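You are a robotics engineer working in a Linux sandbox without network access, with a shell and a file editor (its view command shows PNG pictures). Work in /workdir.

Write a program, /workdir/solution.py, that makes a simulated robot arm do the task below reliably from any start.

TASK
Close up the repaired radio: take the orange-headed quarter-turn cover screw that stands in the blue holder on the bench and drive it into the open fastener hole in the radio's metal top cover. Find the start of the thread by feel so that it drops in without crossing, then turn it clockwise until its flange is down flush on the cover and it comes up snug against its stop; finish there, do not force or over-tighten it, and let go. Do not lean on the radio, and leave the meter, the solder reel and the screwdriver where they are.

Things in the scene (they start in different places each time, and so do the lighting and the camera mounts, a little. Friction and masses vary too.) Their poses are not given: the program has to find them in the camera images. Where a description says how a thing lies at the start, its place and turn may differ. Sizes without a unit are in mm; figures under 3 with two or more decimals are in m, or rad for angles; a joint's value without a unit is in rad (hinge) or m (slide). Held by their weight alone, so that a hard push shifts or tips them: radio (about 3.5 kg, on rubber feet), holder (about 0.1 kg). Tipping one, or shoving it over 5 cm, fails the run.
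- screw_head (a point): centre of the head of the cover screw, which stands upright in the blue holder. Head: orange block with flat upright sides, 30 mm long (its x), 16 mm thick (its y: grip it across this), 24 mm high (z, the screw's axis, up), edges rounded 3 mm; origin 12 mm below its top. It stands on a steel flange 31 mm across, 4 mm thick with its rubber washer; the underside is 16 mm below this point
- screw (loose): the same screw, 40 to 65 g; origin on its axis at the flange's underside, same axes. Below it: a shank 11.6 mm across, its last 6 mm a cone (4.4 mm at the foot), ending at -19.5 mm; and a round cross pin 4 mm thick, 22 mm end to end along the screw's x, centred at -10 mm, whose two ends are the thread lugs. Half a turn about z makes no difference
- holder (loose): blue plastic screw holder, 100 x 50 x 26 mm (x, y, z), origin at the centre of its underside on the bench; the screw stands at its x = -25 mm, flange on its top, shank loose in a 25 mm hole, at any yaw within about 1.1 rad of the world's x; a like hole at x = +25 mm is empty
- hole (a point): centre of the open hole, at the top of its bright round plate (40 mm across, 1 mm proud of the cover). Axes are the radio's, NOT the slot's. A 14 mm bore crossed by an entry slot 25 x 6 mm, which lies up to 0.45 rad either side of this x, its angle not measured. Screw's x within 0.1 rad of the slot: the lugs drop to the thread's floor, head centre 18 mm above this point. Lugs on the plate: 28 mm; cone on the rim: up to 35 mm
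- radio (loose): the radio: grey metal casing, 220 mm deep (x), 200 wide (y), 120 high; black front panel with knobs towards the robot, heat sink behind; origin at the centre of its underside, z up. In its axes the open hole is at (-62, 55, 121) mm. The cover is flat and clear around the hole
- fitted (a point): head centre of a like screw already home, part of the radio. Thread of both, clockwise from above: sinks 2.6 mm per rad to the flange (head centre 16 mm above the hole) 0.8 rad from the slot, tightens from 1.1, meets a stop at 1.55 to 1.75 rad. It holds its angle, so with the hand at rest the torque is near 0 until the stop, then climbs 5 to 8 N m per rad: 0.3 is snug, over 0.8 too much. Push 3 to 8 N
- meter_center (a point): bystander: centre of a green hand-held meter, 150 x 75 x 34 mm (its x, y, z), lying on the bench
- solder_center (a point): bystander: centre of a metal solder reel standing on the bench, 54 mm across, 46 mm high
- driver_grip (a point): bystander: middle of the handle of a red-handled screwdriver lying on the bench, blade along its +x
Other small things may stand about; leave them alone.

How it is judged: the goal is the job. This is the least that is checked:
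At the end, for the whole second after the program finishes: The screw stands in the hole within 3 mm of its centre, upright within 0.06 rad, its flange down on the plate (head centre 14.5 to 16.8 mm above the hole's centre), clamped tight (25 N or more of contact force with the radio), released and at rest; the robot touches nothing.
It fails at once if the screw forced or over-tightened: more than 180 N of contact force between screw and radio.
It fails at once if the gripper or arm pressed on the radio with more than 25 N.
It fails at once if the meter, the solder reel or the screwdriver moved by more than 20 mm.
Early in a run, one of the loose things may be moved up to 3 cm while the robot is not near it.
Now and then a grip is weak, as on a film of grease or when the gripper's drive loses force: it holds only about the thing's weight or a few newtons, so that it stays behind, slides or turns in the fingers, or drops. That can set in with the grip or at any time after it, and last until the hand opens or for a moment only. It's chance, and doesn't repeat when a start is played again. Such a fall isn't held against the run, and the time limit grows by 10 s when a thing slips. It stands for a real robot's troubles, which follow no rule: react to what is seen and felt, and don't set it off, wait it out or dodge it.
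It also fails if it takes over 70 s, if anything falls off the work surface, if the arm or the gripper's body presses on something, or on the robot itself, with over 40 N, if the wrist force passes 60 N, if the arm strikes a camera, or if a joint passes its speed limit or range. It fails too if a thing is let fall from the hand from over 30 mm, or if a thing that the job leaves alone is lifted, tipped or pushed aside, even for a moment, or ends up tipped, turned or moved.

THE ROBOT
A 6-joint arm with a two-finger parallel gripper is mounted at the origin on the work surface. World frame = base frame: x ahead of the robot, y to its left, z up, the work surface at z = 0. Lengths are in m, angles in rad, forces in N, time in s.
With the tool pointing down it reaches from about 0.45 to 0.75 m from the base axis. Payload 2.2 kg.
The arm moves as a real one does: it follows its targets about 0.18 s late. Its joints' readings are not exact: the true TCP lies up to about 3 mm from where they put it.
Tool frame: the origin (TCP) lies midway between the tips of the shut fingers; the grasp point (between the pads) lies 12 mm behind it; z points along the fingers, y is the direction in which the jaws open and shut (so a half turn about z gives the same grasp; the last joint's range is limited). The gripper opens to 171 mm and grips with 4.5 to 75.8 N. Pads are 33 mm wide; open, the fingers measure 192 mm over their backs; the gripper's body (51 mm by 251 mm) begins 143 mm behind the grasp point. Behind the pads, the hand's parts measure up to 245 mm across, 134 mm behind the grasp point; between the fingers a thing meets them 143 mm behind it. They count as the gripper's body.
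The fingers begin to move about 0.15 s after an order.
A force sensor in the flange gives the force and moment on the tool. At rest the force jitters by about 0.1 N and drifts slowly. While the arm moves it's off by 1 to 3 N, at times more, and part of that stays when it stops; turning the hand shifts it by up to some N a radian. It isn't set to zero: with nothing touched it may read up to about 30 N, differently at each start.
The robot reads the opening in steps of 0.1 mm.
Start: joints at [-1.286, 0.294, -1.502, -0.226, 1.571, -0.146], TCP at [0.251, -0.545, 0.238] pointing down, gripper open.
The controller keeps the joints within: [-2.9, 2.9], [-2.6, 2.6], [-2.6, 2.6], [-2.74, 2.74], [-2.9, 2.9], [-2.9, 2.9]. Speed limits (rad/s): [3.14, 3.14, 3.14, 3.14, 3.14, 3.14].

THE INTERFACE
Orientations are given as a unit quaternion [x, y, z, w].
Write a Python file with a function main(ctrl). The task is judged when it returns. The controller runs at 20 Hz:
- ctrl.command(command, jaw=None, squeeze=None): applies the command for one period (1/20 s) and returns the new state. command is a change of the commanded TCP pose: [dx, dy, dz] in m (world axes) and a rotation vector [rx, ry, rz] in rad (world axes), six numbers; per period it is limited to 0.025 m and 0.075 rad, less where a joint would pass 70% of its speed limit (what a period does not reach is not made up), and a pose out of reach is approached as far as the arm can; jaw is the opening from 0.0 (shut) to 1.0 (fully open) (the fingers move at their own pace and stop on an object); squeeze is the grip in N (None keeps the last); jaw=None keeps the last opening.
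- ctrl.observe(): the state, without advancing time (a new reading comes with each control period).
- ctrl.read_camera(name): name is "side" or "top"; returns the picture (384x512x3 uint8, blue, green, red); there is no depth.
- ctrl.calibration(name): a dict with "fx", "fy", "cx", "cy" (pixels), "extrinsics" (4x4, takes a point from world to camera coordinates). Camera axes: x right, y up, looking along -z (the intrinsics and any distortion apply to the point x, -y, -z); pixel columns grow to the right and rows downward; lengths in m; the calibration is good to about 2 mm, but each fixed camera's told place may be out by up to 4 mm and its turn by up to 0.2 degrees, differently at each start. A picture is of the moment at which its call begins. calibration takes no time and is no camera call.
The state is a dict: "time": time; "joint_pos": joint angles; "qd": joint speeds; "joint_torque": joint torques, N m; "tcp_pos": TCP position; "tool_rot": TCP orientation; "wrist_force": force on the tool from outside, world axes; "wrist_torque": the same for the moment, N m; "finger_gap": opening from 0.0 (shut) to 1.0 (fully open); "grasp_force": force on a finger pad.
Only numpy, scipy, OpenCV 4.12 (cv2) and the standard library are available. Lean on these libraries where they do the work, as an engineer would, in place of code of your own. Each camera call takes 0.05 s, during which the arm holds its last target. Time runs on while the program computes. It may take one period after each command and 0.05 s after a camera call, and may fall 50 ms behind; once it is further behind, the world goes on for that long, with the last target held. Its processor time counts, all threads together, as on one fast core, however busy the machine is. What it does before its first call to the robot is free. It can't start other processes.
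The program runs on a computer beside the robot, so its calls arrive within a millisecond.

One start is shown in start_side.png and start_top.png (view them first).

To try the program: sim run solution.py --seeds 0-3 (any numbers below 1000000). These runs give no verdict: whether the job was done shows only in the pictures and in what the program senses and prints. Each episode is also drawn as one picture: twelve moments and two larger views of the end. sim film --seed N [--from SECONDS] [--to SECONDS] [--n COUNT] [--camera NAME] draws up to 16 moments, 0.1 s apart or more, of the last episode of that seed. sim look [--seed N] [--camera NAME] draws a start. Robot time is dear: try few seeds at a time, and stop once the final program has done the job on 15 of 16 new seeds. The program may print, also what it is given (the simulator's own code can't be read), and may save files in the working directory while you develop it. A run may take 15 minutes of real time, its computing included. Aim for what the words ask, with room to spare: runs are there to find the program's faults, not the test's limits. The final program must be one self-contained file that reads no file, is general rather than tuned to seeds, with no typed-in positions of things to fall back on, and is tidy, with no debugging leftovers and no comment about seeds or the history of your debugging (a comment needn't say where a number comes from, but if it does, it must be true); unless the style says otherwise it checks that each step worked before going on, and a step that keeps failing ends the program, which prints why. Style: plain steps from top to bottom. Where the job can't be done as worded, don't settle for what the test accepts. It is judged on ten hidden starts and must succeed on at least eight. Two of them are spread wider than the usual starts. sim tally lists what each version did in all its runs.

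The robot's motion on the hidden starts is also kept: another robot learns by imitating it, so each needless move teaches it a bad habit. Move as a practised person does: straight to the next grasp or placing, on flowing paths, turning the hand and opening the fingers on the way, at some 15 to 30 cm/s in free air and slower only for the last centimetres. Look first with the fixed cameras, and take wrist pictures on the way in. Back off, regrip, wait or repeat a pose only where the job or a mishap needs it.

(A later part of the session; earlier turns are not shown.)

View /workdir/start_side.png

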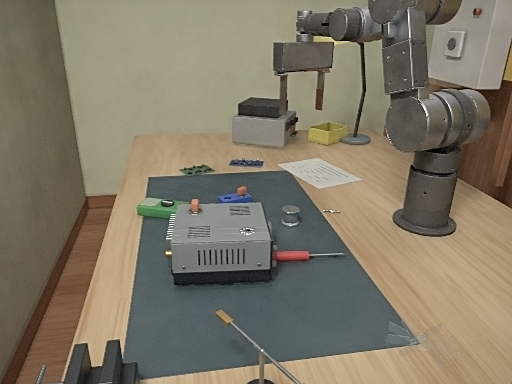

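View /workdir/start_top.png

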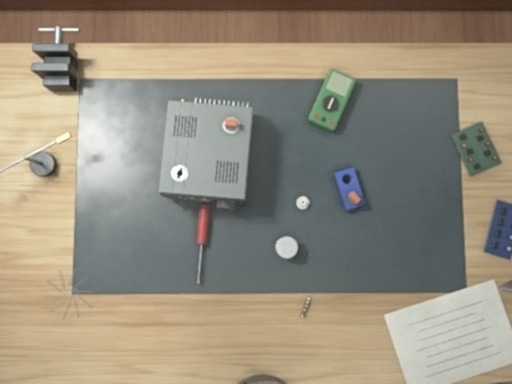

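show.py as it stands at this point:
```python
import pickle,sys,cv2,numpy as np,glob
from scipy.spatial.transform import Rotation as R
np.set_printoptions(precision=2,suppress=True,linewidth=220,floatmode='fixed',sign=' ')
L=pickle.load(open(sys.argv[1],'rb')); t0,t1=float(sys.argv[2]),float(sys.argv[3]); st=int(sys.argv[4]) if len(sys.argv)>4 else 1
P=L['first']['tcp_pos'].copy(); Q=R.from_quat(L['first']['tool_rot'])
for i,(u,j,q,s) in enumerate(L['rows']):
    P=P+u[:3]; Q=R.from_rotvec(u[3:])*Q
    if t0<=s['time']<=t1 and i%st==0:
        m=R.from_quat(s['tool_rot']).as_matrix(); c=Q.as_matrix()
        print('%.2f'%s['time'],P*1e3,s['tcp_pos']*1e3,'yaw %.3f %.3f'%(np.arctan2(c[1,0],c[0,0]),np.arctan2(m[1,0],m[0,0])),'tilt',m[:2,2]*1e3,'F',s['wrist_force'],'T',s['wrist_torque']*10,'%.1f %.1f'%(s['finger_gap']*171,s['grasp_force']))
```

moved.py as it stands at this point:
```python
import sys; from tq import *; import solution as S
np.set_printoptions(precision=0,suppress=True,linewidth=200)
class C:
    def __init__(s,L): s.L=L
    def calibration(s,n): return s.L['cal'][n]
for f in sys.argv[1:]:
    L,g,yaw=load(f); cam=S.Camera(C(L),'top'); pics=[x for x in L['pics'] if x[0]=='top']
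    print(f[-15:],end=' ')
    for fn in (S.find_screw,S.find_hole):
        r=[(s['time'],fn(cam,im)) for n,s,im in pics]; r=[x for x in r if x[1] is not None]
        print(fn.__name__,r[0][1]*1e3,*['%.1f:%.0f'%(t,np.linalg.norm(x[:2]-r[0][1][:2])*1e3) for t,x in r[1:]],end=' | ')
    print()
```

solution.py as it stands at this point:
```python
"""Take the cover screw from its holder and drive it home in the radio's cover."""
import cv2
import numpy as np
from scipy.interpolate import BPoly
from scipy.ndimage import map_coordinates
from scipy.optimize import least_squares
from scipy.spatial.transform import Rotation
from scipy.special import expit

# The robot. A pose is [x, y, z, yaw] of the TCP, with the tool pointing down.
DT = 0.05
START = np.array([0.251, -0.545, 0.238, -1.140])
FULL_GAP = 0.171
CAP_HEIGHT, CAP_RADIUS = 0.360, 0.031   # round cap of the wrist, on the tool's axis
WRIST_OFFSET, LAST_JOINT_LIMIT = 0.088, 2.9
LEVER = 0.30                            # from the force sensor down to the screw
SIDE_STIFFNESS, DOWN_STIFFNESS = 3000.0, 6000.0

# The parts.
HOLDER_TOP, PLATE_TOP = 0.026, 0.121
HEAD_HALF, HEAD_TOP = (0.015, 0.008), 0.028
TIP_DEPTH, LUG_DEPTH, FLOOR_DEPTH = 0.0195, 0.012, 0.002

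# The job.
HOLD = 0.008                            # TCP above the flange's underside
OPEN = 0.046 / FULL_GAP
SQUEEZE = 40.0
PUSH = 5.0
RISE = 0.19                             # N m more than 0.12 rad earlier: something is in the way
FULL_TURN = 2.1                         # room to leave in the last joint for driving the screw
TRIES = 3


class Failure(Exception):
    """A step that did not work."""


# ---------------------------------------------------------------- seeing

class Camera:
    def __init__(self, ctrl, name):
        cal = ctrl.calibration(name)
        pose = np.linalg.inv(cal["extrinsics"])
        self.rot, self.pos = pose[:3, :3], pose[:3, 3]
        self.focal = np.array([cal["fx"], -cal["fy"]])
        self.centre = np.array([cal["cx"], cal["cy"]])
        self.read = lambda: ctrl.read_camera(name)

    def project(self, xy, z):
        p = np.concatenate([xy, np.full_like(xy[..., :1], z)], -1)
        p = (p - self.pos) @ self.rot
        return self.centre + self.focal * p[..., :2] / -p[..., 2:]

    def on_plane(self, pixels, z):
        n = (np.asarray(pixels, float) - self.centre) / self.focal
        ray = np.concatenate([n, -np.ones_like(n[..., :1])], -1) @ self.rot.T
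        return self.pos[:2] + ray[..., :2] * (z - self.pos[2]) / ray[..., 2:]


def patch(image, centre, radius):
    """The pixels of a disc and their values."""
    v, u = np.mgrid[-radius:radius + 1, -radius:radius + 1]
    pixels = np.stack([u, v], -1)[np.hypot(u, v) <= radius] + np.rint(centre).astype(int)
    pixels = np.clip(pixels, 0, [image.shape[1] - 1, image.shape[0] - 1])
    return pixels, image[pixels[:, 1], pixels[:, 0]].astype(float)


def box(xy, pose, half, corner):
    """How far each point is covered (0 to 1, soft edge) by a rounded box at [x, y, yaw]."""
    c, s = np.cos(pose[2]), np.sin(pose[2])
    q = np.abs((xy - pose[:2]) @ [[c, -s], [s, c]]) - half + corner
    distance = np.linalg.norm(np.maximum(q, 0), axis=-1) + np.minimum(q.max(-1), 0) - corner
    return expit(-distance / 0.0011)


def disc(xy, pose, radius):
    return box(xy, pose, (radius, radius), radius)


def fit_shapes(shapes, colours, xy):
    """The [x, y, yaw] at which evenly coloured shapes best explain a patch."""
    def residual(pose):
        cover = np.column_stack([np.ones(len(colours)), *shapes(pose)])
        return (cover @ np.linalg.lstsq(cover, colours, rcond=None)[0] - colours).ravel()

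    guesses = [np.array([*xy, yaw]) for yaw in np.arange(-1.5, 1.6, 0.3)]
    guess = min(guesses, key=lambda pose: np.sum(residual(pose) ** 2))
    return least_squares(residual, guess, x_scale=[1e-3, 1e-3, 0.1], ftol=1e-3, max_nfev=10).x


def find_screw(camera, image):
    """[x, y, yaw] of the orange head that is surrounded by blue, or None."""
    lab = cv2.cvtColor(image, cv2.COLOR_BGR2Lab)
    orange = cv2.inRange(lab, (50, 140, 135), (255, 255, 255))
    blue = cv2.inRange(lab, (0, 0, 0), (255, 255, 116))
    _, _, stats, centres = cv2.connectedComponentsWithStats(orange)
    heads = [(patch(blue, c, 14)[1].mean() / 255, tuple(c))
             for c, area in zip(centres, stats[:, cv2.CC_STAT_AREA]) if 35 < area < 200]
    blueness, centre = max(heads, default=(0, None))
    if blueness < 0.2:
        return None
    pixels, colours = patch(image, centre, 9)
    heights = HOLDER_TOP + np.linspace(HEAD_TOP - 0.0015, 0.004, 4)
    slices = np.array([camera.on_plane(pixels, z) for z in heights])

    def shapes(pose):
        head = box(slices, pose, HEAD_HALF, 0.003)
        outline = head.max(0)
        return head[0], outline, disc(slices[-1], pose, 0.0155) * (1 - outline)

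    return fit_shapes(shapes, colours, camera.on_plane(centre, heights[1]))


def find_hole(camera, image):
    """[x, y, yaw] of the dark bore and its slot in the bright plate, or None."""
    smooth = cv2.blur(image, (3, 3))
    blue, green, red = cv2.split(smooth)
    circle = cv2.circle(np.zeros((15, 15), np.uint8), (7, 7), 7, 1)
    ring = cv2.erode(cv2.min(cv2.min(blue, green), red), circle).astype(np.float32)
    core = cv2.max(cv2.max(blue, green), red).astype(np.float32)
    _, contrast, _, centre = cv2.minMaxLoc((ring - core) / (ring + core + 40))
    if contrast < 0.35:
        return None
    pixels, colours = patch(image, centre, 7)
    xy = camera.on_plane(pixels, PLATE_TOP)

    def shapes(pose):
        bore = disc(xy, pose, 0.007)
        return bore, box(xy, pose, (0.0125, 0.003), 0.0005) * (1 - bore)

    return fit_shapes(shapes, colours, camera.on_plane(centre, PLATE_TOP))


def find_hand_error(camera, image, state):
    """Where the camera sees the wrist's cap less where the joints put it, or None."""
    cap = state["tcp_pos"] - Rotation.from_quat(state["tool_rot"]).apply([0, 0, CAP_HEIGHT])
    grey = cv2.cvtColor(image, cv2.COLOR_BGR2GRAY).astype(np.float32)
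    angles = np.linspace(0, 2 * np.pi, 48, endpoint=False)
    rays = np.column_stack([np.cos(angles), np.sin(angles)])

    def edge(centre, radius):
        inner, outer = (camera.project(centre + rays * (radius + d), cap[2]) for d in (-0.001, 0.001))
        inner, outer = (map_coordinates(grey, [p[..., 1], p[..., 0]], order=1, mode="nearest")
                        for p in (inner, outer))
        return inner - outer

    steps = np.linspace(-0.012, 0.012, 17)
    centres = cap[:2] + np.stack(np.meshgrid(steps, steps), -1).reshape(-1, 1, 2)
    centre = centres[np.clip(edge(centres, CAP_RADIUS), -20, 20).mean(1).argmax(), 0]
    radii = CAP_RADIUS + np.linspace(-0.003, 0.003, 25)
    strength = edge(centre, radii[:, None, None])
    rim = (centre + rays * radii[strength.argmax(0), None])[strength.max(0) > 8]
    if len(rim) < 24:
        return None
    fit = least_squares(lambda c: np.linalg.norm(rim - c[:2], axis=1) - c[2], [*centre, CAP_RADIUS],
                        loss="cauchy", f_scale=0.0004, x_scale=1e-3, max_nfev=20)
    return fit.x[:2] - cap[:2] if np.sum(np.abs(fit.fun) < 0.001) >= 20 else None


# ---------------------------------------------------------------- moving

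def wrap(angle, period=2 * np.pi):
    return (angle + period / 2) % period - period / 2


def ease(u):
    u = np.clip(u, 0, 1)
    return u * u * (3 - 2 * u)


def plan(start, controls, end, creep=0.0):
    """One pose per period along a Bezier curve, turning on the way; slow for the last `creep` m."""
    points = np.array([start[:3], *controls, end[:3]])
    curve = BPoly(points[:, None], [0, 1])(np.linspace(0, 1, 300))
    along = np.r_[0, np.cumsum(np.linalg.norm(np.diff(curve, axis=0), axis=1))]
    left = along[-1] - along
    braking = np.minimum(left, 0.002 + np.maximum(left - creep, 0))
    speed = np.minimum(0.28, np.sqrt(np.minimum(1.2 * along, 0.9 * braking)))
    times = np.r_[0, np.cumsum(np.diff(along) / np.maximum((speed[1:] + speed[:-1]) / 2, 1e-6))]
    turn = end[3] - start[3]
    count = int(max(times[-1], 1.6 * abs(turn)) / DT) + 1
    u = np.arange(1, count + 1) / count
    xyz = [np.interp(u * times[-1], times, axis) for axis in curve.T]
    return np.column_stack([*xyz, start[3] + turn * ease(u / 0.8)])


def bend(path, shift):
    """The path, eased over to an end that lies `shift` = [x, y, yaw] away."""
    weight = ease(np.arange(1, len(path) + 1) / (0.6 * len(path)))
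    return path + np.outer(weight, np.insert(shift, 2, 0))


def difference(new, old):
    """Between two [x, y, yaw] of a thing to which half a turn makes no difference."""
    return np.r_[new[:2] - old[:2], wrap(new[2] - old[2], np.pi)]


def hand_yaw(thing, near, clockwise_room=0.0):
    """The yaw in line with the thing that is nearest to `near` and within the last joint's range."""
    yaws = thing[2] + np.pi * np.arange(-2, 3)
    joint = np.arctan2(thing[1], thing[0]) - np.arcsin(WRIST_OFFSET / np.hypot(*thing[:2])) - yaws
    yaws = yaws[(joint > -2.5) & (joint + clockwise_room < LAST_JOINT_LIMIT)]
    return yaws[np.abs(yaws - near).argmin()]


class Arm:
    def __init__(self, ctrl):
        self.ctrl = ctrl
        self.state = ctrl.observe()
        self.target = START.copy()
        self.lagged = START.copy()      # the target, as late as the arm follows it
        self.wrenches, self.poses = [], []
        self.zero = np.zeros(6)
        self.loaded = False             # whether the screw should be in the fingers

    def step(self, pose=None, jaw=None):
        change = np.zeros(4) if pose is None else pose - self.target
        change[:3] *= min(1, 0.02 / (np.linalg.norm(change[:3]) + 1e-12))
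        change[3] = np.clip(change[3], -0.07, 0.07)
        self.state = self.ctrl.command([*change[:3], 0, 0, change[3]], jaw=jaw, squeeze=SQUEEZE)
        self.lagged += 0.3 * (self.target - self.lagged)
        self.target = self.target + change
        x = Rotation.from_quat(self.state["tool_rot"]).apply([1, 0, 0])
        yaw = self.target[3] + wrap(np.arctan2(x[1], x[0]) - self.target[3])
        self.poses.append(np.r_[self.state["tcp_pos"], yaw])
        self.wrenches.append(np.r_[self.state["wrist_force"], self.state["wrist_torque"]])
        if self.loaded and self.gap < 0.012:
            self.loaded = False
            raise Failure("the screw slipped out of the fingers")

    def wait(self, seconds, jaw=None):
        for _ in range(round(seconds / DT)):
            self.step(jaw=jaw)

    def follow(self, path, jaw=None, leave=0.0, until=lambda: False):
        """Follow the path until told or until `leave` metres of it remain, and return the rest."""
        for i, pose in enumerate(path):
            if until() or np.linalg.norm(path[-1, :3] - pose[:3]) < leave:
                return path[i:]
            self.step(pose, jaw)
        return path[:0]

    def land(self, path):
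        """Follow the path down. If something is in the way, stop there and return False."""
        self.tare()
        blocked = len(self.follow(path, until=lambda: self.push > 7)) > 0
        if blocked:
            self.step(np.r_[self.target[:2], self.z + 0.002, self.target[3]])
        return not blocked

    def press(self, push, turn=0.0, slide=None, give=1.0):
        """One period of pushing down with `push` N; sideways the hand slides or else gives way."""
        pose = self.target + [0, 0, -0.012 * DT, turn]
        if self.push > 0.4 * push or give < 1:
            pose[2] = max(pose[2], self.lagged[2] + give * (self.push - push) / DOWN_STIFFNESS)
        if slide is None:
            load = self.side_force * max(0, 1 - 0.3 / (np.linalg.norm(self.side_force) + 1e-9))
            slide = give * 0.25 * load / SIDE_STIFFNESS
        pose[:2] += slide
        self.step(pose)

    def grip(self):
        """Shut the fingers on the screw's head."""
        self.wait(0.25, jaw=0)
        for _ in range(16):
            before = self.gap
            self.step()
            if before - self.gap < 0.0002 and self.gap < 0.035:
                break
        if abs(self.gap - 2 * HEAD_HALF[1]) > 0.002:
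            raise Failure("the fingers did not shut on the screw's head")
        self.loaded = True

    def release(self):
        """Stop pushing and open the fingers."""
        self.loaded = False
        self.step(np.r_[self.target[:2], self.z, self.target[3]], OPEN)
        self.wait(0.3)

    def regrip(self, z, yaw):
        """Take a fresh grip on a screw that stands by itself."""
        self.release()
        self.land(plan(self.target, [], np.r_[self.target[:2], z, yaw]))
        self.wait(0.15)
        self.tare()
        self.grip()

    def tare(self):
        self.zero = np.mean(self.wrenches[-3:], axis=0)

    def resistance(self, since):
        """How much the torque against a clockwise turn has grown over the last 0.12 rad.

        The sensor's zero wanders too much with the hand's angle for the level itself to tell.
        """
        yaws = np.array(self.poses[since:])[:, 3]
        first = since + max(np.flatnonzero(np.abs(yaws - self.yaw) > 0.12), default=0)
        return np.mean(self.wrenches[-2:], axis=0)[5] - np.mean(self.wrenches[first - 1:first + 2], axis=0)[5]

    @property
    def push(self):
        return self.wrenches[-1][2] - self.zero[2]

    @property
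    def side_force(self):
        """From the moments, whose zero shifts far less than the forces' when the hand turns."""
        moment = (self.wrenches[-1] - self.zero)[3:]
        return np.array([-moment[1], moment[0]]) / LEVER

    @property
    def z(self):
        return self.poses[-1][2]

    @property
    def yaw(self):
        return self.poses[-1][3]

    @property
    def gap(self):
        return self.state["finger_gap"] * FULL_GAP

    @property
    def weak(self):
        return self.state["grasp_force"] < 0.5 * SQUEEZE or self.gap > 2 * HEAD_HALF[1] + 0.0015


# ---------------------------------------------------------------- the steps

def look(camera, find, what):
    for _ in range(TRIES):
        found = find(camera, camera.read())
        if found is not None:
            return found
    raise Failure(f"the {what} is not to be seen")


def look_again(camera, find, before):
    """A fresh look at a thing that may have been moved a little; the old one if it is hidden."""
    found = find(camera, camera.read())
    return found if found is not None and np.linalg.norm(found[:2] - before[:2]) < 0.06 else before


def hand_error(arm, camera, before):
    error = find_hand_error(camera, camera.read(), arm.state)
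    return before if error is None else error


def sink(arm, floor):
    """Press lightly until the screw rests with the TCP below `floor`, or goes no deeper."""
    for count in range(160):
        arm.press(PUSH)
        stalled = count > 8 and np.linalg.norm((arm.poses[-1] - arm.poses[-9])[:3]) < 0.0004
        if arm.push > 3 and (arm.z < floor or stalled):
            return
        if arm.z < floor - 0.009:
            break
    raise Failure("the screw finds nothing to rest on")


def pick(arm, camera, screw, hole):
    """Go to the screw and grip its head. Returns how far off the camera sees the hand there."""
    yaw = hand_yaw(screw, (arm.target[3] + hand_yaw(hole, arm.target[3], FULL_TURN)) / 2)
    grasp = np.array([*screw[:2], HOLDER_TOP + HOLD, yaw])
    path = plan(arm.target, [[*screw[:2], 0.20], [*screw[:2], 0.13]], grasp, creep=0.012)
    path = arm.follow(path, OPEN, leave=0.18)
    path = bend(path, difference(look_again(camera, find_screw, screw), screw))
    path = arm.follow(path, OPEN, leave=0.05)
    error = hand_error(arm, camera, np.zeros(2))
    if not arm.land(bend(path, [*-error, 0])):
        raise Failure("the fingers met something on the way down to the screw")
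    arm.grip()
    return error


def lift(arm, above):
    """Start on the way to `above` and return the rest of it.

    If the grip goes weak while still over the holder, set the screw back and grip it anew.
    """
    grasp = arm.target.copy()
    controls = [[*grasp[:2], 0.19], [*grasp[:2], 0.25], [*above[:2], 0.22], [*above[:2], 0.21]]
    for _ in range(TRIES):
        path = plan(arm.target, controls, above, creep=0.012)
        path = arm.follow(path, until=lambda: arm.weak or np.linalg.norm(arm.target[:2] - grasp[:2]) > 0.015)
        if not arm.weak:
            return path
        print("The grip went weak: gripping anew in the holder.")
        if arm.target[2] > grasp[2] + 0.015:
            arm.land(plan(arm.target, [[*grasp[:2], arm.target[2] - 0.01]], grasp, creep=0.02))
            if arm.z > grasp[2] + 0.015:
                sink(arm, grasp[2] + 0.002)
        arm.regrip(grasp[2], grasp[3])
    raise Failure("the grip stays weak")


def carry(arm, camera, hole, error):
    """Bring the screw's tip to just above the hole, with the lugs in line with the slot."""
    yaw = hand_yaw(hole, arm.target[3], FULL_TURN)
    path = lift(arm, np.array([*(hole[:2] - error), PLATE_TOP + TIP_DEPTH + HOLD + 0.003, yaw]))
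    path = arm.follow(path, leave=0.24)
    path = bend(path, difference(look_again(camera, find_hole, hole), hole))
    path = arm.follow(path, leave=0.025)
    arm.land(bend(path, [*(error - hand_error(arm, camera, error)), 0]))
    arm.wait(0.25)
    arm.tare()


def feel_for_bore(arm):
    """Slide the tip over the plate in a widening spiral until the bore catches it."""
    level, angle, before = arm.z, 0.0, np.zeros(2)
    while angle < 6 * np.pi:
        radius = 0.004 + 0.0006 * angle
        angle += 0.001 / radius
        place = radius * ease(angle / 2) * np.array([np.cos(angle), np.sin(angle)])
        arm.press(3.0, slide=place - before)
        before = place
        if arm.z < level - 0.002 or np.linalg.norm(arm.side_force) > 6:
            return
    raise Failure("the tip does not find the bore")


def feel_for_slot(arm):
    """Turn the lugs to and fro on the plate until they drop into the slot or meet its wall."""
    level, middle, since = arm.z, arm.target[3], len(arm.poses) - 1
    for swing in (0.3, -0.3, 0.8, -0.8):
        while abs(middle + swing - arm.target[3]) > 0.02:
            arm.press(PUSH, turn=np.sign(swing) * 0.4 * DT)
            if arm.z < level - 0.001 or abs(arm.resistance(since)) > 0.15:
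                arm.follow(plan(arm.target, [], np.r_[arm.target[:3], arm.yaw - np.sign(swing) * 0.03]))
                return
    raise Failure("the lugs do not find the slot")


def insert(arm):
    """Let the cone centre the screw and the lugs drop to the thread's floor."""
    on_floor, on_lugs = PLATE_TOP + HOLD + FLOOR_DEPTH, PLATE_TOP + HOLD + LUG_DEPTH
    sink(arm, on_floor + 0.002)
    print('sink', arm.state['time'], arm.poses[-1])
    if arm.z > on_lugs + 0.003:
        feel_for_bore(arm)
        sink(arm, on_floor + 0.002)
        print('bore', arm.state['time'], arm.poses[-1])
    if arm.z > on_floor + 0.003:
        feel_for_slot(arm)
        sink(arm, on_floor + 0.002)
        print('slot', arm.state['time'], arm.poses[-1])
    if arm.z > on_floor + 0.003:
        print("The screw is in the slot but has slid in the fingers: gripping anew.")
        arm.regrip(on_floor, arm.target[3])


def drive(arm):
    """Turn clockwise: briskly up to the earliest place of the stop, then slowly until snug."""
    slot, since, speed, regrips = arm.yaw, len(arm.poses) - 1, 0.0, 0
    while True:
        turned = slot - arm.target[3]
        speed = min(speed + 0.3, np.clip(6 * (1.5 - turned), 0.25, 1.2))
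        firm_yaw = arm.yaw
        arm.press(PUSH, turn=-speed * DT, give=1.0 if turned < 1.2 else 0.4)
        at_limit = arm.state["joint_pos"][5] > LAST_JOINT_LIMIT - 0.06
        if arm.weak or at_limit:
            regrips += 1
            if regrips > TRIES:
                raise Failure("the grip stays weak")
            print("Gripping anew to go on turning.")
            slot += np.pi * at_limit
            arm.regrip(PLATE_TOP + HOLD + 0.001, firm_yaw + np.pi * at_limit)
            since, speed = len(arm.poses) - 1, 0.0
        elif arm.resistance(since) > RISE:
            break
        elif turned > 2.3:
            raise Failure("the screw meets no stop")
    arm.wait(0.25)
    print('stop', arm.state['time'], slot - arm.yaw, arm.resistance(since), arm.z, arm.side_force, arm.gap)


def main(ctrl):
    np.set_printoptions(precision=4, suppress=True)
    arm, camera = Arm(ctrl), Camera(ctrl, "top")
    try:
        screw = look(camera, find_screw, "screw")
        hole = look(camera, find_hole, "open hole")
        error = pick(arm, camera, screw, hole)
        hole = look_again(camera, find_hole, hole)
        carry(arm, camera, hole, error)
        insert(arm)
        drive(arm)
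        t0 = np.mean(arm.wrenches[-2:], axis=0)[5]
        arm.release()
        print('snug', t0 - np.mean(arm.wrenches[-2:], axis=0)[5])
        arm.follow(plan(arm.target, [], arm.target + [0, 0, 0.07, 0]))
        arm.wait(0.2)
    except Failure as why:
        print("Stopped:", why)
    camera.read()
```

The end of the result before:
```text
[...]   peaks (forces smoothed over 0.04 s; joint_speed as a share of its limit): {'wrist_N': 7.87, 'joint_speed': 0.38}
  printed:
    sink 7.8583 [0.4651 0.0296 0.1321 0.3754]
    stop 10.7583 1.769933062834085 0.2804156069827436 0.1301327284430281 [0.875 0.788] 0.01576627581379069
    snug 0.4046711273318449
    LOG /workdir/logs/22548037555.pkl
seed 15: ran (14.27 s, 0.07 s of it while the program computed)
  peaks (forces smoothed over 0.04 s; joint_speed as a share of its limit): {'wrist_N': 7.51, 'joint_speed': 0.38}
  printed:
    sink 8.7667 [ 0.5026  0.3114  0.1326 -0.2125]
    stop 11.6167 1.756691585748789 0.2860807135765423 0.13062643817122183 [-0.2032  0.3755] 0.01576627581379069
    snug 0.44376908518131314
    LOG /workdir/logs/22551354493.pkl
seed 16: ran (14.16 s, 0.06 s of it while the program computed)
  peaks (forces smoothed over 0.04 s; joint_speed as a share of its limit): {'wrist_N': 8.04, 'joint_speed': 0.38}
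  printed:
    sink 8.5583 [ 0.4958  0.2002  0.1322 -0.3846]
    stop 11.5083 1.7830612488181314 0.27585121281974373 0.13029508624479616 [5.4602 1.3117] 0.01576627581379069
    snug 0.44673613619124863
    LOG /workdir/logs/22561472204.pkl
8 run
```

```bash
cd /workdir; python3 show.py logs/22545300096.pkl 3.2 16.5 3 | cut -c1-175; python3 moved.py logs/225*
```

```bash
cd /workdir; ls pics | tail -12; cp $(ls -t pics/film_*_11.png | head -1) pics/a.png
```

View /workdir/pics/a.png

```text
3.36 [ 443.13 -241.25   34.77] [ 444.84 -246.80   35.06] yaw -0.551 -0.555 tilt [ 0.28 -0.10] F [-4.51  3.95 -4.31] T [-0.61 -1.19  0.37] 15.8 40.0
3.51 [ 443.12 -241.08   54.30] [ 442.53 -244.99   39.63] yaw -0.538 -0.550 tilt [-5.59  4.49] F [-5.91  3.19 -5.52] T [ 0.24  0.26  0.13] 15.8 40.0
3.66 [ 443.08 -239.03   86.84] [ 443.28 -245.32   58.54] yaw -0.519 -0.539 tilt [-4.19  3.31] F [-6.33  4.76 -5.60] T [-0.03  0.36  0.25] 15.8 40.0
3.81 [ 442.86 -228.74  126.48] [ 443.55 -243.09   88.85] yaw -0.493 -0.521 tilt [-4.15  2.93] F [-5.13  3.51 -7.59] T [-0.43  0.52  0.32] 15.8 40.0
3.96 [ 442.35 -204.50  159.53] [ 444.64 -233.81  126.77] yaw -0.464 -0.497 tilt [-0.84 -0.02] F [-4.51  3.97 -4.83] T [-0.91  0.16  0.39] 15.8 40.0
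4.11 [ 441.62 -169.75  181.54] [ 444.73 -211.52  160.15] yaw -0.431 -0.468 tilt [ 1.27 -1.51] F [-5.72  1.73 -5.21] T [-0.68  0.03  0.20] 15.8 40.0
4.26 [ 440.79 -130.79  195.06] [ 443.95 -178.70  183.71] yaw -0.396 -0.435 tilt [ 1.66 -1.51] F [-5.54  4.35 -6.40] T [-0.18  0.56  0.26] 15.8 40.0
4.41 [439.93 -90.34 203.25] [ 443.76 -141.19  199.80] yaw -0.361 -0.401 tilt [ 3.58 -2.27] F [-4.72  3.27 -4.36] T [-0.13  0.30  0.34] 15.8 40.0
4.56 [439.07 -49.33 207.92] [ 442.49 -101.02  208.73] yaw -0.326 -0.366 tilt [ 2.80 -1.56] F [-6.49  2.99 -5.57] T [ 0.27  0.59  0.29] 15.8 40.0
4.76 [438.21  -8.09 209.96] [441.05 -55.07 214.69] yaw -0.293 -0.326 tilt [ 2.68 -1.38] F [-5.79  4.51 -5.89] T [ 0.01  0.42  0.50] 15.8 40.0
4.91 [ 437.38   33.22  209.78] [440.31 -18.05 216.54] yaw -0.263 -0.297 tilt [ 2.49 -1.09] F [-5.73  3.80 -6.06] T [-0.31  0.39  0.41] 15.8 40.0
5.06 [ 436.56   74.46  207.41] [ 439.37   22.16  216.70] yaw -0.238 -0.268 tilt [ 2.37 -0.83] F [-6.63  2.04 -3.95] T [-0.05  0.46  0.29] 15.8 40.0
5.21 [ 435.74  115.46  202.33] [ 437.75   63.17  214.05] yaw -0.217 -0.242 tilt [ 1.05 -0.42] F [-5.69  4.98 -6.00] T [ 0.44  0.64  0.45] 15.8 40.0
5.36 [ 435.00  152.44  193.55] [ 437.16  103.66  209.41] yaw -0.204 -0.221 tilt [ 1.54 -0.23] F [-4.72  4.48 -4.88] T [ 0.43  0.28  0.45] 15.9 4.1
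5.51 [ 434.49  177.54  180.60] [ 436.27  139.80  200.99] yaw -0.198 -0.206 tilt [ 1.10 -0.01] F [-4.17  5.46 -5.05] T [ 0.82  0.46  0.68] 15.8 40.0
5.71 [ 433.76  187.25  165.18] [ 435.52  170.01  185.83] yaw -0.198 -0.197 tilt [ 0.27 -0.15] F [-5.88  3.49 -5.93] T [ 0.80  0.57  0.67] 15.8 40.0
5.86 [ 432.24  188.06  156.18] [ 434.84  178.82  174.13] yaw -0.198 -0.197 tilt [ 0.52 -0.15] F [-4.53  3.57 -4.19] T [ 0.59  0.26  0.41] 15.8 40.0
6.01 [ 431.89  188.14  149.93] [ 433.76  181.43  164.61] yaw -0.198 -0.197 tilt [ 0.06 -0.35] F [-4.79  4.49 -5.15] T [ 0.23  0.42  0.39] 15.8 40.0
6.16 [ 431.89  188.15  145.68] [ 433.83  182.17  157.90] yaw -0.198 -0.198 tilt [ 0.84 -0.21] F [-4.86  4.11 -4.53] T [ 0.31  0.25  0.46] 15.8 40.0
6.31 [ 431.89  188.15  145.68] [ 433.32  182.30  153.23] yaw -0.198 -0.198 tilt [-0.78 -0.57] F [-5.47  4.23 -4.97] T [ 0.08  0.31  0.64] 15.8 40.0
6.46 [ 431.89  188.15  145.08] [ 433.79  182.62  152.70] yaw -0.198 -0.198 tilt [ 0.77 -0.04] F [-5.23  4.15 -4.60] T [ 0.04  0.12  0.42] 15.8 40.0
6.61 [ 431.89  188.15  143.28] [ 433.83  182.74  151.80] yaw -0.198 -0.198 tilt [ 1.08  0.12] F [-5.24  4.61 -4.32] T [ 0.05  0.34  0.50] 15.8 40.0
6.76 [ 431.89  188.15  141.48] [ 433.55  182.71  149.83] yaw -0.198 -0.198 tilt [ 0.18 -0.02] F [-5.17  4.81 -4.96] T [ 0.17  0.30  0.43] 15.8 40.0
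6.91 [ 431.89  188.15  139.68] [ 433.53  182.72  148.01] yaw -0.198 -0.198 tilt [ 0.05 -0.02] F [-4.43  4.37 -4.83] T [ 0.05  0.32  0.48] 15.8 40.0
7.06 [ 431.89  188.15  137.88] [ 433.52  182.73  146.21] yaw -0.198 -0.198 tilt [ 0.02 -0.01] F [-5.21  4.81 -4.79] T [-0.04  0.37  0.73] 15.8 40.0
7.21 [ 431.89  188.15  136.08] [ 433.52  182.73  144.42] yaw -0.198 -0.198 tilt [ 0.03 -0.00] F [-5.46  4.41 -4.57] T [ 0.15  0.30  0.73] 15.8 40.0
7.36 [ 431.89  188.15  134.28] [ 433.53  182.73  142.62] yaw -0.198 -0.198 tilt [ 0.03  0.00] F [-4.97  4.66 -4.93] T [ 0.12  0.38  0.52] 15.8 40.0
7.51 [ 431.89  188.15  132.48] [ 433.52  182.73  140.82] yaw -0.198 -0.198 tilt [ 0.01  0.01] F [-5.23  4.39 -4.48] T [ 0.21  0.59  0.41] 15.8 40.0
7.66 [ 431.89  188.15  130.68] [ 433.52  182.73  139.02] yaw -0.198 -0.198 tilt [ 0.03  0.01] F [-5.05  4.29 -4.23] T [ 0.16  0.20  0.42] 15.8 40.0
7.81 [ 431.89  188.14  128.88] [ 433.56  182.57  137.22] yaw -0.198 -0.198 tilt [ 0.10 -0.41] F [-4.54  3.36 -4.45] T [-1.49  0.66  0.30] 15.8 40.0
7.96 [ 431.87  188.07  127.08] [ 433.51  182.56  135.38] yaw -0.198 -0.198 tilt [ 0.00 -0.43] F [-5.23  4.02 -4.95] T [-1.64  0.62  0.50] 15.8 40.0
8.11 [ 431.74  187.93  127.72] [ 434.32  182.61  134.75] yaw -0.198 -0.198 tilt [ 2.29 -0.24] F [-6.03  3.25  0.36] T [-3.17  3.76  0.24] 15.8 40.0
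8.26 [ 431.56  187.69  127.88] [ 434.28  182.61  134.74] yaw -0.198 -0.198 tilt [ 2.42 -0.20] F [-5.35  3.06  0.64] T [-3.42  1.61  0.37] 15.8 40.0
8.41 [ 431.55  187.46  127.93] [ 434.18  182.59  134.76] yaw -0.198 -0.197 tilt [ 2.54 -0.06] F [-4.10  3.13 -0.05] T [-2.84 -2.44  0.25] 15.8 40.0
8.56 [ 431.75  187.28  127.83] [ 433.93  182.50  134.73] yaw -0.158 -0.193 tilt [ 2.00  0.57] F [-4.27  3.34  0.44] T [-1.72 -2.55  0.38] 15.8 40.0
8.71 [ 431.88  187.17  128.09] [ 433.89  182.20  134.67] yaw -0.098 -0.157 tilt [ 1.65  0.46] F [-5.51  3.52  1.57] T [-2.69 -0.59  0.43] 15.8 40.0
8.86 [ 431.92  186.99  128.35] [ 433.84  181.95  134.66] yaw -0.038 -0.104 tilt [ 1.33  0.31] F [-4.29  3.15  2.40] T [-3.13 -0.70  0.24] 15.8 40.0
9.01 [ 432.03  186.82  128.33] [ 433.72  181.81  134.69] yaw 0.022 -0.046 tilt [ 0.92  0.49] F [-4.06  3.42  0.80] T [-1.49 -2.82 -0.61] 15.8 40.0
9.16 [ 432.16  186.76  128.42] [ 433.71  181.74  134.68] yaw 0.039 0.012 tilt [ 0.68  0.81] F [-3.90  3.63  1.18] T [-1.01 -2.54 -2.17] 15.8 40.0
9.31 [ 432.16  186.76  128.42] [ 433.71  181.75  134.68] yaw -0.037 0.009 tilt [ 0.57  1.05] F [-3.83  4.83  1.43] T [-0.43 -3.02 -1.42] 15.8 40.0
9.46 [ 432.38  186.73  128.61] [ 433.70  181.77  134.69] yaw -0.037 -0.022 tilt [ 0.43  1.13] F [-3.87  4.85  1.22] T [-0.13 -3.62 -0.67] 15.8 40.0
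9.61 [ 432.62  186.72  128.52] [ 433.71  181.77  134.71] yaw -0.037 -0.033 tilt [ 0.08  1.16] F [-3.92  4.91  0.26] T [ 0.07 -3.66 -0.52] 15.8 40.0
9.76 [ 432.86  186.73  128.38] [ 433.73  181.75  134.75] yaw -0.037 -0.036 tilt [-0.43  1.27] F [-4.43  5.19 -0.92] T [ 0.68 -2.41 -0.50] 15.8 40.0
9.91 [ 432.90  186.74  128.93] [ 433.86  181.77  134.70] yaw -0.037 -0.036 tilt [-0.82  1.25] F [-6.63  4.92  1.16] T [ 0.01  4.61 -0.43] 15.8 40.0
10.06 [ 432.90  186.74  128.93] [ 432.86  181.13  133.68] yaw -0.037 -0.036 tilt [-4.16 -0.55] F [-5.39  4.83 -4.61] T [-0.38  0.81  0.75] 23.6 0.0
10.21 [ 432.90  186.74  128.38] [ 433.51  181.20  134.27] yaw -0.037 -0.037 tilt [-2.80 -0.34] F [-4.72  4.55 -4.07] T [-0.14  0.08  0.75] 41.7 0.0
10.36 [ 432.90  186.74  125.18] [ 434.87  181.45  134.49] yaw -0.037 -0.037 tilt [ 0.57  0.27] F [-4.56  4.78 -3.81] T [-0.12 -0.03  0.62] 45.9 0.0
10.51 [ 432.90  186.74  125.18] [ 434.30  181.30  131.94] yaw -0.037 -0.037 tilt [-1.11 -0.16] F [-4.43  5.07 -4.73] T [-0.04  0.48  0.80] 46.0 0.0
10.66 [ 432.90  186.74  125.18] [ 434.56  181.35  131.68] yaw -0.037 -0.037 tilt [-0.11  0.00] F [-4.68  4.68 -4.46] T [ 0.20  0.33  0.50] 46.0 0.0
10.81 [ 432.90  186.74  125.18] [ 434.58  181.35  131.62] yaw -0.037 -0.037 tilt [ 0.13  0.04] F [-4.81  4.37 -4.67] T [-0.18  0.25  0.58] 32.3 0.0
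10.96 [ 432.90  186.74  125.18] [ 434.37  181.58  131.49] yaw -0.037 -0.037 tilt [-0.26  0.57] F [-5.87  4.98 -3.46] T [ 1.74  3.73 -0.67] 15.9 39.8
11.11 [ 432.81  186.84  123.98] [ 434.49  181.65  131.49] yaw -0.082 -0.041 tilt [ 0.02  0.99] F [-6.14  6.22 -4.07] T [ 2.92  2.88 -0.85] 15.8 39.7
11.26 [ 432.75  186.90  125.59] [ 434.47  181.64  130.73] yaw -0.127 -0.086 tilt [-0.06  0.92] F [-4.39  4.83 -5.05] T [ 3.66  0.04  0.16] 15.9 2.7
11.41 [ 432.75  186.90  125.59] [ 433.82  180.98  130.43] yaw -0.127 -0.116 tilt [-1.79 -0.99] F [-5.19  4.68 -5.03] T [ 0.28  0.52  0.60] 23.7 0.0
11.56 [ 432.75  186.90  125.22] [ 434.10  181.03  131.21] yaw -0.095 -0.124 tilt [-0.80 -0.83] F [-4.84  4.33 -4.83] T [ 0.13  0.52  0.47] 41.8 0.0
11.71 [ 432.75  186.90  124.18] [ 434.20  181.00  131.29] yaw -0.041 -0.086 tilt [-0.54 -0.84] F [-4.47  4.20 -5.13] T [-0.03  0.58  0.69] 45.9 0.0
11.86 [ 432.75  186.90  124.18] [ 435.02  181.26  131.55] yaw -0.041 -0.054 tilt [ 1.59 -0.14] F [-5.14  4.67 -4.23] T [ 0.14  0.27  0.61] 46.0 0.0
12.01 [ 432.75  186.90  124.18] [ 434.58  181.26  130.81] yaw -0.041 -0.045 tilt [ 0.40 -0.18] F [-4.55  4.66 -4.16] T [-0.01  0.27  0.65] 43.2 0.0
12.16 [ 432.75  186.90  124.18] [ 434.52  181.35  130.67] yaw -0.041 -0.042 tilt [ 0.32 -0.11] F [-4.52  4.43 -3.83] T [-0.16  0.26  0.68] 26.0 0.0
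12.31 [ 432.75  186.90  124.18] [ 434.50  181.58  130.61] yaw -0.041 -0.042 tilt [ 0.24  0.53] F [-3.19  4.47 -5.36] T [ 1.27 -3.10 -0.41] 15.8 39.9
12.46 [ 432.89  186.94  122.38] [ 434.66  181.65  130.49] yaw -0.131 -0.055 tilt [ 0.82  0.48] F [-6.14  4.68 -1.75] T [-0.90  4.34  0.12] 15.8 39.9
12.61 [ 432.53  186.87  123.37] [ 435.03  181.89  130.23] yaw -0.311 -0.143 tilt [ 1.76  1.00] F [-7.07  3.66  0.70] T [-0.24  7.07  0.71] 15.8 39.9
12.76 [ 432.16  186.94  123.02] [ 434.97  181.94  130.16] yaw -0.491 -0.294 tilt [ 1.94  1.01] F [-5.87  4.53 -1.29] T [ 0.98  1.58  0.50] 15.8 39.9
12.91 [ 432.14  186.96  122.77] [ 434.70  181.85  129.84] yaw -0.671 -0.467 tilt [ 1.68  0.87] F [-6.33  4.45 -1.23] T [ 1.14 -0.63  0.25] 15.8 39.9
13.06 [ 432.15  186.97  122.60] [ 434.31  181.75  129.45] yaw -0.851 -0.646 tilt [ 1.03  0.60] F [-5.83  4.47 -2.63] T [ 0.68 -0.38  0.16] 15.8 39.9
13.21 [ 432.17  187.00  121.72] [ 434.13  181.79  129.12] yaw -1.031 -0.825 tilt [ 0.92  0.75] F [-5.86  3.90 -3.14] T [ 1.37 -1.00  0.10] 15.8 39.9
13.36 [ 432.22  187.10  119.92] [ 434.36  182.00  128.56] yaw -1.211 -1.005 tilt [ 1.63  1.13] F [-5.34  4.98 -2.91] T [ 2.17 -0.47 -0.12] 15.8 39.9
13.51 [ 432.21  187.15  120.58] [ 435.45  182.38  128.40] yaw -1.391 -1.185 tilt [ 4.47  1.85] F [-7.01  3.75  2.00] T [ 2.68  0.13  0.01] 15.8 39.9
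13.66 [ 432.26  187.22  120.65] [ 435.48  182.36  128.41] yaw -1.488 -1.351 tilt [ 4.59  1.68] F [-5.76  3.76  0.54] T [ 2.21 -2.13 -0.08] 15.8 39.9
13.81 [ 432.31  187.27  120.66] [ 435.47  182.33  128.40] yaw -1.528 -1.456 tilt [ 4.59  1.51] F [-6.72  5.01  0.73] T [ 1.78 -2.49 -0.08] 15.8 39.9
13.96 [ 432.40  187.31  120.58] [ 435.47  182.33  128.40] yaw -1.565 -1.514 tilt [ 4.61  1.44] F [-4.96  4.96 -0.63] T [ 1.91 -4.14 -0.05] 15.8 39.9
14.11 [ 432.50  187.36  120.61] [ 435.51  182.34  128.36] yaw -1.603 -1.557 tilt [ 4.61  1.37] F [-6.48  4.74  1.89] T [ 1.00 -1.66  0.15] 15.8 39.9
14.26 [ 432.54  187.38  120.74] [ 435.57  182.35  128.35] yaw -1.640 -1.596 tilt [ 4.67  1.32] F [-5.62  4.72  2.18] T [ 0.91 -2.76  0.45] 15.8 39.9
14.41 [ 432.62  187.41  120.74] [ 435.59  182.35  128.35] yaw -1.678 -1.634 tilt [ 4.66  1.30] F [-5.99  4.60  1.38] T [ 1.29 -4.15  0.25] 15.8 39.9
14.56 [ 432.74  187.44  120.80] [ 435.62  182.35  128.35] yaw -1.715 -1.672 tilt [ 4.52  1.25] F [-5.65  3.54  1.70] T [ 1.08 -3.14  0.26] 15.8 39.9
14.71 [ 432.82  187.46  120.85] [ 435.68  182.36  128.35] yaw -1.753 -1.709 tilt [ 4.39  1.20] F [-6.09  4.99  2.10] T [ 0.98 -3.15  0.52] 15.8 39.9
14.86 [ 432.91  187.49  120.90] [ 435.72  182.36  128.35] yaw -1.790 -1.747 tilt [ 4.23  1.15] F [-6.06  5.25  1.74] T [ 0.94 -2.86  0.41] 15.8 39.9
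15.01 [ 432.97  187.51  120.98] [ 435.72  182.38  128.34] yaw -1.828 -1.784 tilt [ 4.03  1.13] F [-6.72  4.36  2.01] T [ 0.69 -1.48  0.61] 15.8 39.9
15.16 [ 432.99  187.51  121.03] [ 435.70  182.40  128.34] yaw -1.865 -1.821 tilt [ 3.84  1.05] F [-7.01  4.49  2.21] T [ 0.25 -0.72  0.43] 15.8 39.9
15.31 [ 433.00  187.52  121.08] [ 435.70  182.40  128.36] yaw -1.903 -1.859 tilt [ 3.75  0.98] F [-6.44  4.69  1.55] T [ 0.25 -1.66  1.15] 15.8 39.9
15.46 [ 433.08  187.54  121.04] [ 435.73  182.38  128.37] yaw -1.940 -1.896 tilt [ 3.73  0.93] F [-5.91  4.42 -0.08] T [ 1.14 -5.66  1.62] 15.8 40.0
15.61 [ 433.28  187.57  121.03] [ 435.81  182.33  128.35] yaw -1.978 -1.934 tilt [ 3.39  0.65] F [-4.71  5.24  1.80] T [ 0.92 -6.59  2.84] 15.8 40.0
15.76 [ 433.28  187.57  121.03] [ 435.92  182.31  128.34] yaw -1.978 -1.962 tilt [ 3.35  0.46] F [-5.54  3.87  2.39] T [ 0.22 -4.75  3.23] 15.8 40.0
15.91 [ 433.28  187.57  122.52] [ 435.95  182.30  128.34] yaw -1.978 -1.972 tilt [ 3.32  0.38] F [-5.40  4.22  2.20] T [ 0.32 -5.36  3.68] 15.8 40.0
16.06 [ 433.28  187.57  122.52] [ 435.19  182.19  128.01] yaw -1.978 -1.978 tilt [ 0.25  0.05] F [-4.07  5.03 -2.67] T [ 2.08 -7.52 -0.46] 18.5 1.0
16.21 [ 433.28  187.57  122.52] [ 433.39  181.84  126.95] yaw -1.978 -1.978 tilt [-4.64 -0.95] F [-6.57  4.52 -3.84] T [ 0.57 -0.65 -0.73] 35.7 0.0
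16.36 [ 433.28  187.57  129.06] [ 433.60  181.87  128.04] yaw -1.978 -1.978 tilt [-3.61 -0.73] F [-6.37  4.86 -4.97] T [ 0.61 -0.53 -0.73] 45.4 0.0
22531904773.pkl find_screw [ 379. -275. -759.] 0.1:0 1.2:0 1.8:3 | find_hole [ 471.  172. -209.] 0.1:0 1.2:0 1.8:0 3.0:0 4.5:29 | 
22532641021.pkl find_screw [ 455. -236.  427.] 0.1:0 1.4:0 | find_hole [ 431.  148. -487.] 0.1:0 1.4:0 2.0:0 3.3:24 4.5:24 | 
22533754346.pkl find_screw [ 570. -185.  384.] 0.1:0 1.8:0 | find_hole [ 580.  251. -519.] 0.1:0 1.8:0 2.4:16 3.6:16 5.4:16 6.7:432 13.5:432 | 
22545300096.pkl find_screw [ 440. -250. -637.] 0.1:0 1.3:1 1.9:1 | find_hole [ 439.  154. -197.] 0.1:0 1.3:0 1.9:1 3.2:27 4.6:27 | 
22547683183.pkl find_screw [ 471. -128.   -4.] 0.1:0 1.7:0 | find_hole [ 562.  274. -480.] 0.1:0 1.7:28 2.3:28 3.6:28 4.8:28 | 
22548037555.pkl find_screw [ 427. -346. -481.] 0.1:0 1.1:0 1.7:5 | find_hole [442.  37. 366.] 0.1:0 1.1:0 1.7:0 2.9:21 4.1:21 | 
22551354493.pkl find_screw [ 443. -191.  337.] 0.1:0 1.5:0 | find_hole [ 483.  295. -210.] 0.1:0 1.5:0 2.1:0 3.3:0 4.9:25 | 
22561472204.pkl find_screw [ 485. -247.  519.] 0.1:0 1.5:0 | find_hole [ 500.  212. -432.] 0.1:0 1.5:19 2.2:19 3.5:19 4.9:19 |
```

```text
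film_19_9.png
film_27_11.png
film_27_12.png
film_27_13.png
film_27_14.png
film_27_15.png
film_27_16.png
film_27_5.png
film_27_6.png
film_7_1.png
s.png
t.png
```

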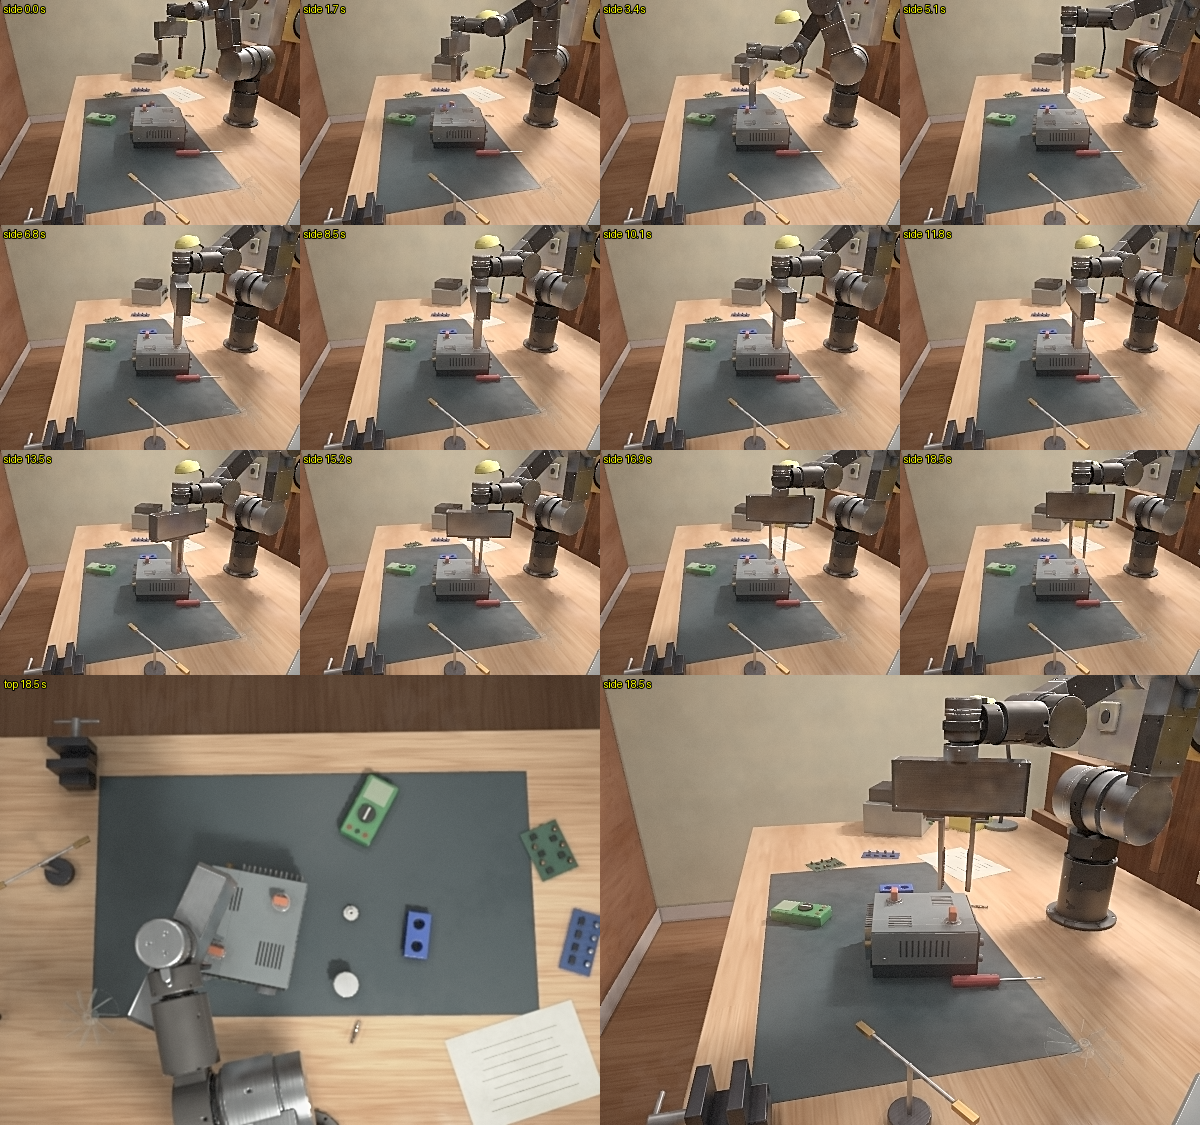

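```bash
cd /workdir; python3 - <<'E'
s=open('solution.py').read()
a=s.index('# The robot.'); b=s.index('class Failure')
s=s[:a]+'''# The robot. A pose is [x, y, z, yaw] of the TCP, with the tool pointing down.
DT = 0.05
START = np.array([0.251, -0.545, 0.238, -1.140])    # the target it starts with
FULL_GAP = 0.171
CAP_HEIGHT, CAP_RADIUS = 0.360, 0.031               # the wrist's round cap, on the tool's axis
WRIST_OFFSET = 0.088                                # of the hand from the first joint's plane
LAST_JOINT_LIMIT = 2.9
LEVER = 0.30                                        # from the force sensor down to the screw
SIDE_STIFFNESS, DOWN_STIFFNESS = 3000.0, 6000.0     # N/m, roughly

# The parts. The screw's sizes count from the underside of its flange.
HOLDER_TOP, PLATE_TOP = 0.026, 0.121
HEAD_HALF, HEAD_TOP = (0.015, 0.008), 0.028
TIP_DEPTH, LUG_DEPTH, FLOOR_DEPTH = 0.0195, 0.012, 0.002

# The job.
HOLD = 0.008                                        # TCP above the flange's underside
Z_TIP_ON_PLATE = PLATE_TOP + HOLD + TIP_DEPTH
Z_LUGS_ON_PLATE = PLATE_TOP + HOLD + LUG_DEPTH
Z_LUGS_ON_FLOOR = PLATE_TOP + HOLD + FLOOR_DEPTH
Z_SEATED = Z_LUGS_ON_FLOOR + 0.005                  # the TCP gets below this only through the slot
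Z_TRAVEL = 0.21
OPEN = 0.046 / FULL_GAP
SQUEEZE, PUSH = 40.0, 5.0
SNUG_RISE = 0.19                                    # N m; friction and the arm's lag add about 0.2
FULL_TURN = 2.1                                     # room the last joint needs to drive the screw
TRIES = 3


'''+s[b:]
s=s.replace('''        self.wait(0.3)

    def regrip''','''        self.wait(0.3)
        for _ in range(20):
            if self.gap > 0.034:
                return
            self.step()
        raise Failure("the fingers do not open")

    def regrip''')
s=s.replace('''    def regrip(self, z, yaw):''','''    def regrip(self, pose):''').replace('''plan(self.target, [], np.r_[self.target[:2], z, yaw]))
        self.wait(0.15)''','''plan(self.target, [], pose, creep=0.015))
        self.wait(0.15)''')
s=s.replace('''        first = since + max(np.flatnonzero(np.abs(yaws - self.yaw) > 0.12), default=0)
        return np.mean(self.wrenches[-2:], axis=0)[5] - np.mean(self.wrenches[first - 1:first + 2], axis=0)[5]
''','''        first = since + max(np.flatnonzero(np.abs(yaws - self.yaw) > 0.12), default=0)
        now, before = self.wrenches[-2:], self.wrenches[first - 1:first + 2]
        return np.mean(now, axis=0)[5] - np.mean(before, axis=0)[5]
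''')
a=s.index('def sink(')
s=s[:a]+'''def back_off(arm, xy):
    """Rise and move to one side of `xy`, so that the top camera sees it."""
    if not arm.loaded:
        arm.release()
    aside = np.array([xy[0], xy[1] - 0.26])
    aside *= min(1, 0.68 / np.linalg.norm(aside))
    arm.follow(plan(arm.target, [[*arm.target[:2], 0.25]], np.r_[aside, Z_TRAVEL, arm.target[3]]))
    arm.wait(0.2)


def sink(arm, z_done):
    """Press lightly until the screw rests with the TCP below `z_done`, or goes no deeper."""
    for count in range(200):
        arm.press(PUSH)
        stalled = count > 8 and np.linalg.norm((arm.poses[-1] - arm.poses[-9])[:3]) < 0.0004
        if arm.push > 3 and (arm.z < z_done or stalled):
            return
        if arm.z < z_done - 0.006:
            return
    raise Failure("the screw does not come to rest")


def pick(arm, camera, screw, hole):
    """Go to the screw and grip its head. Returns how far off the camera sees the hand there."""
    yaw = hand_yaw(screw, (arm.target[3] + hand_yaw(hole, arm.target[3], FULL_TURN)) / 2)
    grasp = np.array([*screw[:2], HOLDER_TOP + HOLD, yaw])
    path = plan(arm.target, [[*screw[:2], 0.20], [*screw[:2], 0.13]], grasp, creep=0.012)
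    path = arm.follow(path, OPEN, leave=0.18)
    path = bend(path, difference(look_again(camera, find_screw, screw), screw))
    path = arm.follow(path, OPEN, leave=0.05)
    error = hand_error(arm, camera, np.zeros(2))
    if not arm.land(bend(path, [*-error, 0])):
        raise Failure("the fingers met something on the way down to the screw")
    arm.grip()
    return error


def way_to_hole(arm, hole, error):
    """Up, over the radio and down until the tip is just above the hole, lugs in line with the slot."""
    here, there = arm.target[:2], hole[:2] - error
    end = np.r_[there, Z_TIP_ON_PLATE + 0.003, hand_yaw(hole, arm.target[3], FULL_TURN)]
    rise = [[*here, 0.19], [*here, 0.25]] if arm.target[2] < 0.19 else []
    return plan(arm.target, [*rise, [*there, 0.22], [*there, Z_TRAVEL]], end, creep=0.012)


def lift(arm, hole, error):
    """Lift the screw clear of the holder and return the rest of the way to the hole.

    If the grip goes weak while still over the holder, set the screw back and grip it anew.
    """
    grasp = arm.target.copy()
    for _ in range(TRIES):
        path = arm.follow(way_to_hole(arm, hole, error),
                          until=lambda: arm.weak or np.linalg.norm(arm.target[:2] - grasp[:2]) > 0.015)
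        if not arm.weak:
            return path
        print("The grip went weak: gripping anew in the holder.")
        if arm.target[2] > grasp[2] + 0.015:
            arm.land(plan(arm.target, [[*grasp[:2], arm.target[2] - 0.01]], grasp, creep=0.02))
            if arm.z > grasp[2] + 0.015:
                sink(arm, grasp[2] + 0.005)
        arm.regrip(grasp)
    raise Failure("the grip stays weak")


def fetch(arm, camera):
    """Take the screw out of its holder. Returns the hole, the hand's error and the way onward."""
    hole = look(camera, find_hole, "open hole")
    for _ in range(TRIES):
        screw = look(camera, find_screw, "screw in its holder")
        try:
            error = pick(arm, camera, screw, hole)
            hole = look_again(camera, find_hole, hole)
            return hole, error, lift(arm, hole, error)
        except Failure as why:
            print(f"Looking again: {why}.")
            arm.loaded = False
            back_off(arm, screw[:2] + [-0.05, 0.06])
    raise Failure("the screw could not be taken from its holder")


def carry(arm, camera, hole, error, path):
    """Follow the way to the hole, correcting its end by what the camera sees on the way in."""
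    path = arm.follow(path, leave=0.22)
    path = bend(path, difference(look_again(camera, find_hole, hole), hole))
    arm.over_hole = path[-1]
    path = arm.follow(path, leave=0.025)
    path = bend(path, [*(error - hand_error(arm, camera, error)), 0])
    arm.land(path)
    arm.wait(0.25)
    arm.tare()


def feel_for_bore(arm):
    """Slide the tip over the plate in a widening spiral until the bore catches it."""
    level, angle, before = arm.z, 0.0, np.zeros(2)
    while angle < 3.5 * np.pi:
        radius = 0.004 + 0.0009 * angle
        angle += 0.0008 / radius
        place = radius * ease(angle / 2) * np.array([np.cos(angle), np.sin(angle)])
        arm.press(3.5, slide=place - before)
        before = place
        if arm.z < level - 0.002 or np.linalg.norm(arm.side_force) > 6:
            return
    raise Failure("the tip does not find the bore")


def feel_for_slot(arm):
    """Turn to and fro, anticlockwise first, until the lugs drop or (True) meet the slot's wall."""
    level, middle, since = arm.z, arm.target[3], len(arm.poses) - 1
    for swing in (0.35, -0.35, 0.8, -0.8):
        while abs(middle + swing - arm.target[3]) > 0.02:
            arm.press(PUSH, turn=np.sign(swing) * 0.4 * DT)
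            at_wall = abs(arm.resistance(since)) > 0.15
            if at_wall or arm.z < level - 0.001:
                back = np.sign(swing) * 0.1 * at_wall
                arm.follow(plan(arm.target, [], np.r_[arm.target[:3], arm.yaw - back]))
                return at_wall
    raise Failure("the lugs do not find the slot")


def feel_into_thread(arm):
    """Let the cone centre the screw and the lugs drop to the thread's floor; the depth tells."""
    sink(arm, Z_SEATED)
    if arm.z > Z_LUGS_ON_PLATE + 0.004:
        feel_for_bore(arm)
        sink(arm, Z_SEATED)
    for _ in range(TRIES):
        if arm.z < Z_SEATED:
            return
        in_slot = feel_for_slot(arm)
        sink(arm, Z_SEATED)
        if in_slot and arm.z > Z_SEATED:
            print("The screw is in the slot but has slid in the fingers: gripping anew.")
            arm.regrip(np.r_[arm.target[:2], Z_LUGS_ON_FLOOR + 0.001, arm.target[3]])
            sink(arm, Z_SEATED)
    if arm.z > Z_SEATED:
        raise Failure("the screw does not drop into the thread")


def insert(arm, camera, hole, error, path):
    """Bring the screw to the hole and into the start of the thread."""
    for _ in range(TRIES):
        try:
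            if arm.loaded:
                carry(arm, camera, hole, error, path)
            feel_into_thread(arm)
            return
        except Failure as why:
            print(f"Trying again: {why}.")
        if arm.loaded:
            back_off(arm, hole[:2])
            hole = look(camera, find_hole, "open hole")
            path = way_to_hole(arm, hole, error)
        else:
            retrieve(arm)
    raise Failure("the screw could not be started in the thread")
'''
open('solution.py','w').write(s)
E
```

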